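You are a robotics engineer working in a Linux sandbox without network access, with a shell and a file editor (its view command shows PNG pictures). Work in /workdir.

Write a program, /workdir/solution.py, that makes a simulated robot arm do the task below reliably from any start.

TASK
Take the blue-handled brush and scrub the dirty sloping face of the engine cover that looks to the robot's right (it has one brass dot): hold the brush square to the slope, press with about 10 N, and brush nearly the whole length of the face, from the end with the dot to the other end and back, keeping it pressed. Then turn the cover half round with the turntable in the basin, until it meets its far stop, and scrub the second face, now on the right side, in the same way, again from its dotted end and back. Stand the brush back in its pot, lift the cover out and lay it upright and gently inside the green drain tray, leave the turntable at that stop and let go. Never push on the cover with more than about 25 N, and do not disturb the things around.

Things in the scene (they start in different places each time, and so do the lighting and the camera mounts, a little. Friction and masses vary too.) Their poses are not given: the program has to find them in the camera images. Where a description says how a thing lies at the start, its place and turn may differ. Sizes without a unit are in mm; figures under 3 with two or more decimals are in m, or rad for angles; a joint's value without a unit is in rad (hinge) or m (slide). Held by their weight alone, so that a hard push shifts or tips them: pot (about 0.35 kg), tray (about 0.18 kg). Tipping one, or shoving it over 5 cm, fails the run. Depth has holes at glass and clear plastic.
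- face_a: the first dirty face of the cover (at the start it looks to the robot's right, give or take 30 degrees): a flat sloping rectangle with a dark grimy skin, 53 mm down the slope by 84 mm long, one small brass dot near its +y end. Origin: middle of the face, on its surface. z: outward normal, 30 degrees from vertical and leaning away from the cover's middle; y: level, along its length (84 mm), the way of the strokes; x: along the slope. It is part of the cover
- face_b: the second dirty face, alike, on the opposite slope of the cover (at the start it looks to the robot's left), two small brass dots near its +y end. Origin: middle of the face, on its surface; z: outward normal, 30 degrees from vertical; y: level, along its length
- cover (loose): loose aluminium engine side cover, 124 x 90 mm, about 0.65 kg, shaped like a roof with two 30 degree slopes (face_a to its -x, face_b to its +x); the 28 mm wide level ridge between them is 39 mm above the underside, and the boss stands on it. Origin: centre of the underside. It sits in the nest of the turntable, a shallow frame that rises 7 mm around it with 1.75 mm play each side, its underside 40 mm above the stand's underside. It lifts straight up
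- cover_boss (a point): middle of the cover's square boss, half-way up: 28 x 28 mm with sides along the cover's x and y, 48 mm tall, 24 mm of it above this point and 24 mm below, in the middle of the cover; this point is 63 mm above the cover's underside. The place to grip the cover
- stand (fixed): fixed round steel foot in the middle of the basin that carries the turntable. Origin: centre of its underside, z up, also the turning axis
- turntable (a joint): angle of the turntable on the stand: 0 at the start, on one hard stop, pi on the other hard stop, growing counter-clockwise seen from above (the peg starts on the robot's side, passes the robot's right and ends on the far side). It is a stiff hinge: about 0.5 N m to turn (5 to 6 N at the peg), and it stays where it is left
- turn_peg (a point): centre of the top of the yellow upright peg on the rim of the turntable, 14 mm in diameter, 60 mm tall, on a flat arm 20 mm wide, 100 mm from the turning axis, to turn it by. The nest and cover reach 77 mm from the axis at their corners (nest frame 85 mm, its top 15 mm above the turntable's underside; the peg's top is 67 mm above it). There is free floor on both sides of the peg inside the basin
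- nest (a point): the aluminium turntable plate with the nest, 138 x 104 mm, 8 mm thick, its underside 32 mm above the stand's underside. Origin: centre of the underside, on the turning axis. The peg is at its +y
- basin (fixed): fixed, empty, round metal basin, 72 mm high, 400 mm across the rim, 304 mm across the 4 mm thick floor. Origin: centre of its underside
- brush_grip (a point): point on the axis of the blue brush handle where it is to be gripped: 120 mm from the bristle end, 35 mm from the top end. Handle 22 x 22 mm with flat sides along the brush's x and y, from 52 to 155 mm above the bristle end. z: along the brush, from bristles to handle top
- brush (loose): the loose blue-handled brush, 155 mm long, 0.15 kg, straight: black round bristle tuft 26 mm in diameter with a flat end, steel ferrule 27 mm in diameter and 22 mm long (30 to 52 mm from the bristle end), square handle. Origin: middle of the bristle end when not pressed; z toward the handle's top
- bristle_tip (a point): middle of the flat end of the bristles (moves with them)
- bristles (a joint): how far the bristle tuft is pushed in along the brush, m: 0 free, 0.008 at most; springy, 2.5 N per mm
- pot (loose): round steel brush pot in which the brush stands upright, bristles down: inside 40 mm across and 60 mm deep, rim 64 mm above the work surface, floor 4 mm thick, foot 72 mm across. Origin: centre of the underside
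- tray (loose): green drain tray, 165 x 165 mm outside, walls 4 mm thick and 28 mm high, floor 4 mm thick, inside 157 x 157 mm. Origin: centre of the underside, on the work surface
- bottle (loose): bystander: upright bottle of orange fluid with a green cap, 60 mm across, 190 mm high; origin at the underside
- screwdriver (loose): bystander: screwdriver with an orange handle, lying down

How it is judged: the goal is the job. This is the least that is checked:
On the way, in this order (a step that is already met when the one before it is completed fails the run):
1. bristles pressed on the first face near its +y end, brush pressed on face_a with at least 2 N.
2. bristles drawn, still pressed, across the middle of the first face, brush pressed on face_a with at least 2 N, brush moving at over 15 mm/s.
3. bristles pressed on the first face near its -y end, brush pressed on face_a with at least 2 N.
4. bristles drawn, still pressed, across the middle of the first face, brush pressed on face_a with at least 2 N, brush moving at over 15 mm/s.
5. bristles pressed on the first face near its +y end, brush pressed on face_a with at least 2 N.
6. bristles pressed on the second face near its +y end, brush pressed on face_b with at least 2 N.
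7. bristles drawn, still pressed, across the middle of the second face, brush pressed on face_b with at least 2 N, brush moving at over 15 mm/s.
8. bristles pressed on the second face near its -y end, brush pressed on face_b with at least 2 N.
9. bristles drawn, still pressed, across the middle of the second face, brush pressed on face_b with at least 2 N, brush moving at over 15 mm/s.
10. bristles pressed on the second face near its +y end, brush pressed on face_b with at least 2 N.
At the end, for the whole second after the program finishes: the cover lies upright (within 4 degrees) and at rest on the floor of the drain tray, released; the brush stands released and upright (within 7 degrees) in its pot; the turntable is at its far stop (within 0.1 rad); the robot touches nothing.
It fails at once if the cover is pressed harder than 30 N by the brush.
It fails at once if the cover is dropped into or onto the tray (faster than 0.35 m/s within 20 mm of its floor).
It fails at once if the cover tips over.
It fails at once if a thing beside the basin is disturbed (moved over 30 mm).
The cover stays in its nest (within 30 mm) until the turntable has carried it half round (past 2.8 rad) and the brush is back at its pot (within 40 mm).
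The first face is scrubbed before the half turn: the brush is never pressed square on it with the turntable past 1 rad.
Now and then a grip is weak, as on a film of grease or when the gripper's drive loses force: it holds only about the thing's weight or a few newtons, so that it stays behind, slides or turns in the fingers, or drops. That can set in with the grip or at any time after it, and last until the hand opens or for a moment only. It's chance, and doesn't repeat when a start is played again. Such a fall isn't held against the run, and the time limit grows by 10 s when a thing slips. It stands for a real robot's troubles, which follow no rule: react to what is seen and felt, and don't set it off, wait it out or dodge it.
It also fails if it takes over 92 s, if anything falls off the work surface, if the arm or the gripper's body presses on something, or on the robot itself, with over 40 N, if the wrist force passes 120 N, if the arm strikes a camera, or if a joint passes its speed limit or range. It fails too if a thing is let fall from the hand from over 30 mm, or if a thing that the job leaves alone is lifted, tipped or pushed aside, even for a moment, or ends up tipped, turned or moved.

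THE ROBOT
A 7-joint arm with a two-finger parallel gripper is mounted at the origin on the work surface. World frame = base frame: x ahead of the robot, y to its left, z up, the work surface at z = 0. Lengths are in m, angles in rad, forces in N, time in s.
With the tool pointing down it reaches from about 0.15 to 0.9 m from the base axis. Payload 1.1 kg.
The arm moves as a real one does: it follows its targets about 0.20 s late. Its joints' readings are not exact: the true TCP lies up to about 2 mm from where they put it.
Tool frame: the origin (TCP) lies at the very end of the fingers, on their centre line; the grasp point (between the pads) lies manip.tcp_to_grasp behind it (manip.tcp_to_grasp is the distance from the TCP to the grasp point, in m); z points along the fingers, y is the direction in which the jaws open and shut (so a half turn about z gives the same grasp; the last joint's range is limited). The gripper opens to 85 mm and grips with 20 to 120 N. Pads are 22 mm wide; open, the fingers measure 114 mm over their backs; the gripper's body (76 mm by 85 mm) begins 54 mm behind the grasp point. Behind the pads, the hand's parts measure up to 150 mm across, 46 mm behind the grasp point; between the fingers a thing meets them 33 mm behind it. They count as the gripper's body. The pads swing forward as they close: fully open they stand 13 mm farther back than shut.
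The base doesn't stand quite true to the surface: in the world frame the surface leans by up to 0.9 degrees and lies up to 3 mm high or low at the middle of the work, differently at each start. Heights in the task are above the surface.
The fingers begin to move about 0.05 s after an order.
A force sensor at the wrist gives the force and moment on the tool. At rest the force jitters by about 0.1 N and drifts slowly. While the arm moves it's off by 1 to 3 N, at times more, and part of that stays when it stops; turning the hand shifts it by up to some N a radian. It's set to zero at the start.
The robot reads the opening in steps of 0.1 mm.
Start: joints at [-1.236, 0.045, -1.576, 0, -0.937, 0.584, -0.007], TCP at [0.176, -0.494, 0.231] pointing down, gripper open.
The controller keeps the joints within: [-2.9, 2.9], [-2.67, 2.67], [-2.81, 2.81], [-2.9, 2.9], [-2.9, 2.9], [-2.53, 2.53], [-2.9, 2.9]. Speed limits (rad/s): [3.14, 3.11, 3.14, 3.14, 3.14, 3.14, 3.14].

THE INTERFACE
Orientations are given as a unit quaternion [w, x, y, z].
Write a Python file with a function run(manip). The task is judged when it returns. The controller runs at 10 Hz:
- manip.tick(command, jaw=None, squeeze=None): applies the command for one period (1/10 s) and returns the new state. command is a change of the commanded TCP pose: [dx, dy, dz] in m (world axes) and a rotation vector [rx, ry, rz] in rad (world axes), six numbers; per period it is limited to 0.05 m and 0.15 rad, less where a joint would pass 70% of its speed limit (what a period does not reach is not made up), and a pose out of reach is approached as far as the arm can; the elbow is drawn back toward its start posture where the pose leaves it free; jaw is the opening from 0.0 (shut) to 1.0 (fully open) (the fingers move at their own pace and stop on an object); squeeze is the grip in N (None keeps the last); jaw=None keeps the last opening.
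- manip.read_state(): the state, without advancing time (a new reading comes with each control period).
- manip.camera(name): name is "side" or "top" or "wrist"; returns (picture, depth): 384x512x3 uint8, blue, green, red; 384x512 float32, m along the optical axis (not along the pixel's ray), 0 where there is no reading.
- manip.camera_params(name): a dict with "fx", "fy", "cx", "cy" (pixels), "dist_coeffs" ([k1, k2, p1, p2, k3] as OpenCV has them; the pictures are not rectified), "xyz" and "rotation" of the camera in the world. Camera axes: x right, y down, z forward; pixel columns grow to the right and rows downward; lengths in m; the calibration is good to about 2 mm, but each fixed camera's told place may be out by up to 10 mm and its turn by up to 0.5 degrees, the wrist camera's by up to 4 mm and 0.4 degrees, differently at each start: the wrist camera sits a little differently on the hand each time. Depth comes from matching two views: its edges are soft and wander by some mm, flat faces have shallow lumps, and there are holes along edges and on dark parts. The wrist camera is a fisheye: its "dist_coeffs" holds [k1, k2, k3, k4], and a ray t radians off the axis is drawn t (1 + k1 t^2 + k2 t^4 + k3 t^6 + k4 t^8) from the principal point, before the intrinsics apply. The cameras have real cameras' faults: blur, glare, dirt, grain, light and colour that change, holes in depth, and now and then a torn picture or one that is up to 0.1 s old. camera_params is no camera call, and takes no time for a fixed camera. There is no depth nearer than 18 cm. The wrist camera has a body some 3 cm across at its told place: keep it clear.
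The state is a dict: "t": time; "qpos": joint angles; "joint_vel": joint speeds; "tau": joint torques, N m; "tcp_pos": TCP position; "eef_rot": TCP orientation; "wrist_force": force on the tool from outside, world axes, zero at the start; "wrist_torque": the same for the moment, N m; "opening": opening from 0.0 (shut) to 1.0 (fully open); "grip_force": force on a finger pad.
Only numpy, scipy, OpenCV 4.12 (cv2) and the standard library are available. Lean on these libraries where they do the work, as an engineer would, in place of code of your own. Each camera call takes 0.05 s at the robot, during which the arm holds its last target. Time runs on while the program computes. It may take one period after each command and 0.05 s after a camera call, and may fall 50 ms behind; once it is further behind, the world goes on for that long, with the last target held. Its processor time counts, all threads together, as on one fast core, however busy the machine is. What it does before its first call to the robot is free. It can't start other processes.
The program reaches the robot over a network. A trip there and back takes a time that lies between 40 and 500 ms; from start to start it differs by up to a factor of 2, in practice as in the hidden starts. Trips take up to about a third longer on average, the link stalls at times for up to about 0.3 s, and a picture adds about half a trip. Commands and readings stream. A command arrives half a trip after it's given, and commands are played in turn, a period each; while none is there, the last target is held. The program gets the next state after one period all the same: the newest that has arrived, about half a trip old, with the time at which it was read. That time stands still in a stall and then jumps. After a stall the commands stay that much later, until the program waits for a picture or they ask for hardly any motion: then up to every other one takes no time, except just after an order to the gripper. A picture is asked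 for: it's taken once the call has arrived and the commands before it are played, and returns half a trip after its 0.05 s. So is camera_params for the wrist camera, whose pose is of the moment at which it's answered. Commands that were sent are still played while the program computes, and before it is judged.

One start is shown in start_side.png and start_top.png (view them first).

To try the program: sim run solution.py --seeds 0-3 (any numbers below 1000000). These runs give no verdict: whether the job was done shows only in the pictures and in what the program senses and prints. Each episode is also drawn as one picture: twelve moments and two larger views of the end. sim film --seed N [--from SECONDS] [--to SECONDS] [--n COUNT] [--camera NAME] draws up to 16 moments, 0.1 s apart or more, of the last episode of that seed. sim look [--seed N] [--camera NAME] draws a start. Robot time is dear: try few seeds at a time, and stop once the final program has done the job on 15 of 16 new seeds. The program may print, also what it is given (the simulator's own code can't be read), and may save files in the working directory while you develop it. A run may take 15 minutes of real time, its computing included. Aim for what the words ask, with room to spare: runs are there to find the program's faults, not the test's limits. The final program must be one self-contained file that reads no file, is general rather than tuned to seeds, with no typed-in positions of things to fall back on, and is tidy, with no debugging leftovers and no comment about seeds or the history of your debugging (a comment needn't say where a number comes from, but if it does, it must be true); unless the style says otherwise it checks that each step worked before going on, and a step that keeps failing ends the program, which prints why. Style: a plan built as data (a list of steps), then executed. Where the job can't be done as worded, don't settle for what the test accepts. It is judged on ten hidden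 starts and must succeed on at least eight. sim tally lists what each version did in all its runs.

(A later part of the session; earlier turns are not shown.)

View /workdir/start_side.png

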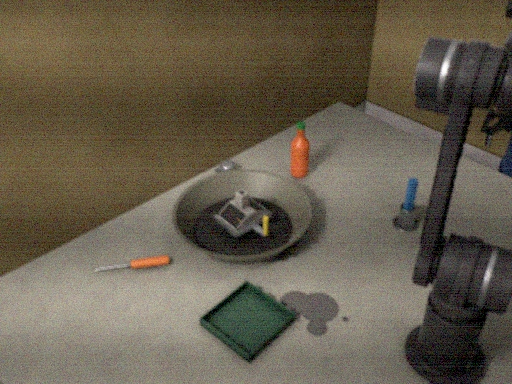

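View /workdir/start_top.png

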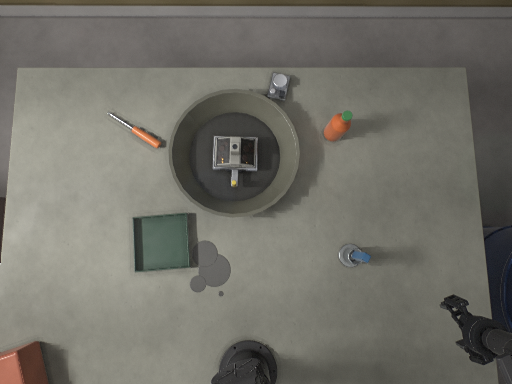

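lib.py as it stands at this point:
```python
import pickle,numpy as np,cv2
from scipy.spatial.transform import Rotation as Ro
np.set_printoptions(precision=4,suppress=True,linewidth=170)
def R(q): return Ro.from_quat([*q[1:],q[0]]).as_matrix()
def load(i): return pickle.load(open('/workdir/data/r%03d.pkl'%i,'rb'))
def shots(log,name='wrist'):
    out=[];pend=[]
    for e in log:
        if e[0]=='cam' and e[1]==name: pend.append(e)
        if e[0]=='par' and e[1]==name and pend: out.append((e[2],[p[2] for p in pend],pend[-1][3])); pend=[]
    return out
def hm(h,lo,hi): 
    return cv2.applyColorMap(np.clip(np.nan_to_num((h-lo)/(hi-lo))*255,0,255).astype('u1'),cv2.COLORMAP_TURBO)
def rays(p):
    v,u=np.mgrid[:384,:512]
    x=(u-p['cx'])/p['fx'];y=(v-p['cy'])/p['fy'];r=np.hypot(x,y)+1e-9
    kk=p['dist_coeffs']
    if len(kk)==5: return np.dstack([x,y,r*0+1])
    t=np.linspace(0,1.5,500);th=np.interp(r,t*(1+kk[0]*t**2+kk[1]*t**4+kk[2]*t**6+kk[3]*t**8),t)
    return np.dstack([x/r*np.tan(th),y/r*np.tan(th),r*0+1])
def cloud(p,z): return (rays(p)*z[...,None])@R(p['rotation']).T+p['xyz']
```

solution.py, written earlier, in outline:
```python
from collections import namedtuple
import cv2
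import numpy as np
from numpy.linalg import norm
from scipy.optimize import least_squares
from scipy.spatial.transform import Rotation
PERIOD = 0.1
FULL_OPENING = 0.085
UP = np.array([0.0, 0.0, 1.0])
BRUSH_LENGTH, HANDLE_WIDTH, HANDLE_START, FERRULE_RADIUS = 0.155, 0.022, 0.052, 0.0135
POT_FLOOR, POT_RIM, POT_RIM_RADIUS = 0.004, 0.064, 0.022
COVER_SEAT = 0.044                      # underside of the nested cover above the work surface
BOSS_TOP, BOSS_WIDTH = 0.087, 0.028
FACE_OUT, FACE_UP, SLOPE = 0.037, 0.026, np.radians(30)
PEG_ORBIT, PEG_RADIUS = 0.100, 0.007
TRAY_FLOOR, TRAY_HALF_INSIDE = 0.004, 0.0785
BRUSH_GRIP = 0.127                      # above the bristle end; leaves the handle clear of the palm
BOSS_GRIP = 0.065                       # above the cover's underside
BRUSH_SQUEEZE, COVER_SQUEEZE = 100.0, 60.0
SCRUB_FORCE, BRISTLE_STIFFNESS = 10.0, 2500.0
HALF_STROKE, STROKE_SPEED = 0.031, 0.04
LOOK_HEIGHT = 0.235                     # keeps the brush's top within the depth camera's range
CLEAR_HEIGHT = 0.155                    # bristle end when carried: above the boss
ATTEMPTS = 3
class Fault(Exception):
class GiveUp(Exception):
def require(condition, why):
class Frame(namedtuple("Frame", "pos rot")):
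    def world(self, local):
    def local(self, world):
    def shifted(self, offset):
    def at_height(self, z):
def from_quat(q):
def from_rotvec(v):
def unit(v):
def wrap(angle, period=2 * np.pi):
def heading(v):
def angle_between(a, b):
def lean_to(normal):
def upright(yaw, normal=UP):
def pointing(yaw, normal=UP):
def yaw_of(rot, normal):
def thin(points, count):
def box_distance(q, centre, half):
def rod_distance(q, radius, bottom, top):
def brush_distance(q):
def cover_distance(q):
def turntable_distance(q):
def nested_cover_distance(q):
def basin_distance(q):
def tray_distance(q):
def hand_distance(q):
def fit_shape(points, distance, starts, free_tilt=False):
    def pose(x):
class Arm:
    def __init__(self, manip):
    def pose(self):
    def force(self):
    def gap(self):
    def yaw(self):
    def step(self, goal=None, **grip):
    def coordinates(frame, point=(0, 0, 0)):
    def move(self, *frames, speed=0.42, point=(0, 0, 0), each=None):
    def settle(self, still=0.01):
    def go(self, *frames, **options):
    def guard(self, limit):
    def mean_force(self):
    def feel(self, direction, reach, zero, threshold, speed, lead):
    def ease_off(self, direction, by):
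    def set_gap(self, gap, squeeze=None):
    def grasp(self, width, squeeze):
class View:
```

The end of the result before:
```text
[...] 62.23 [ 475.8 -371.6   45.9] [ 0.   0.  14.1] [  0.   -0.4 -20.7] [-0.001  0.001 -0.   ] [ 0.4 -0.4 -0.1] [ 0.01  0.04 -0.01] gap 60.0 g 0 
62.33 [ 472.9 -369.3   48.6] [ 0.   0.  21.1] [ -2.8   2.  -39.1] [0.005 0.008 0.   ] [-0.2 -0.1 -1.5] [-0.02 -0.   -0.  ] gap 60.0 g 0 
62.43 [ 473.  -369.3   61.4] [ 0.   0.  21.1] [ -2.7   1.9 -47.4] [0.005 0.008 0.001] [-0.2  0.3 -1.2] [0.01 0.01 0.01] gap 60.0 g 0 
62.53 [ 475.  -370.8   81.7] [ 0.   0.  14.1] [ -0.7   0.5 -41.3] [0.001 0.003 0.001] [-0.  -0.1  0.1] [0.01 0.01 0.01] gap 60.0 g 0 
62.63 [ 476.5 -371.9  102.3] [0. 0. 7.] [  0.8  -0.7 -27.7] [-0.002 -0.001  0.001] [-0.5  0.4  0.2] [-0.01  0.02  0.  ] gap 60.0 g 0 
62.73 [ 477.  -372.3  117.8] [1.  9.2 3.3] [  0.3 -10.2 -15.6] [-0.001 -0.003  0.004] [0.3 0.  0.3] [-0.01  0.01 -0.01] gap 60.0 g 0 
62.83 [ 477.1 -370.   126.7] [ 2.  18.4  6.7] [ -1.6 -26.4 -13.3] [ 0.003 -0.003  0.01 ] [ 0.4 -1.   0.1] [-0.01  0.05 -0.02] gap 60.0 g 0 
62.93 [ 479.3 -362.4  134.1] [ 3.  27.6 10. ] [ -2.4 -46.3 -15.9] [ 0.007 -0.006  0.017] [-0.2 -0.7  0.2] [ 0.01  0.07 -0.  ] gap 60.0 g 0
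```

```bash
cd /workdir; cat > v5.py <<'E'
from lib import *
import solution as S,sys
L=load(int(sys.argv[1])); p=[e for e in L if e[0]=='par' and e[1]=='wrist'][0][2]
cams=[e for e in L if e[0]=='cam' and e[1]=='wrist']
s=L[0][1];Rt=R(s['eef_rot']);mount=S.Frame(Rt.T@(p['xyz']-s['tcp_pos']),Rt.T@R(p['rotation']))
ry=S.pixel_rays(p)
a=[];b=[]
for k in map(int,sys.argv[2:]):
    im,z=cams[k][2]; P=(ry*z[...,None])@mount.rot.T+mount.pos
    h=hm(P[...,2],0,.2);h[z==0]=0
    f=lambda x:cv2.resize(x[90:290,156:356],None,fx=2.5,fy=2.5,interpolation=cv2.INTER_CUBIC)
    a.append(f(im));b.append(f(h))
cv2.imwrite('m.png',np.vstack([np.hstack(a),np.hstack(b)]))
E
python3 v5.py 2 -3 -2 -1
```

View /workdir/m.png

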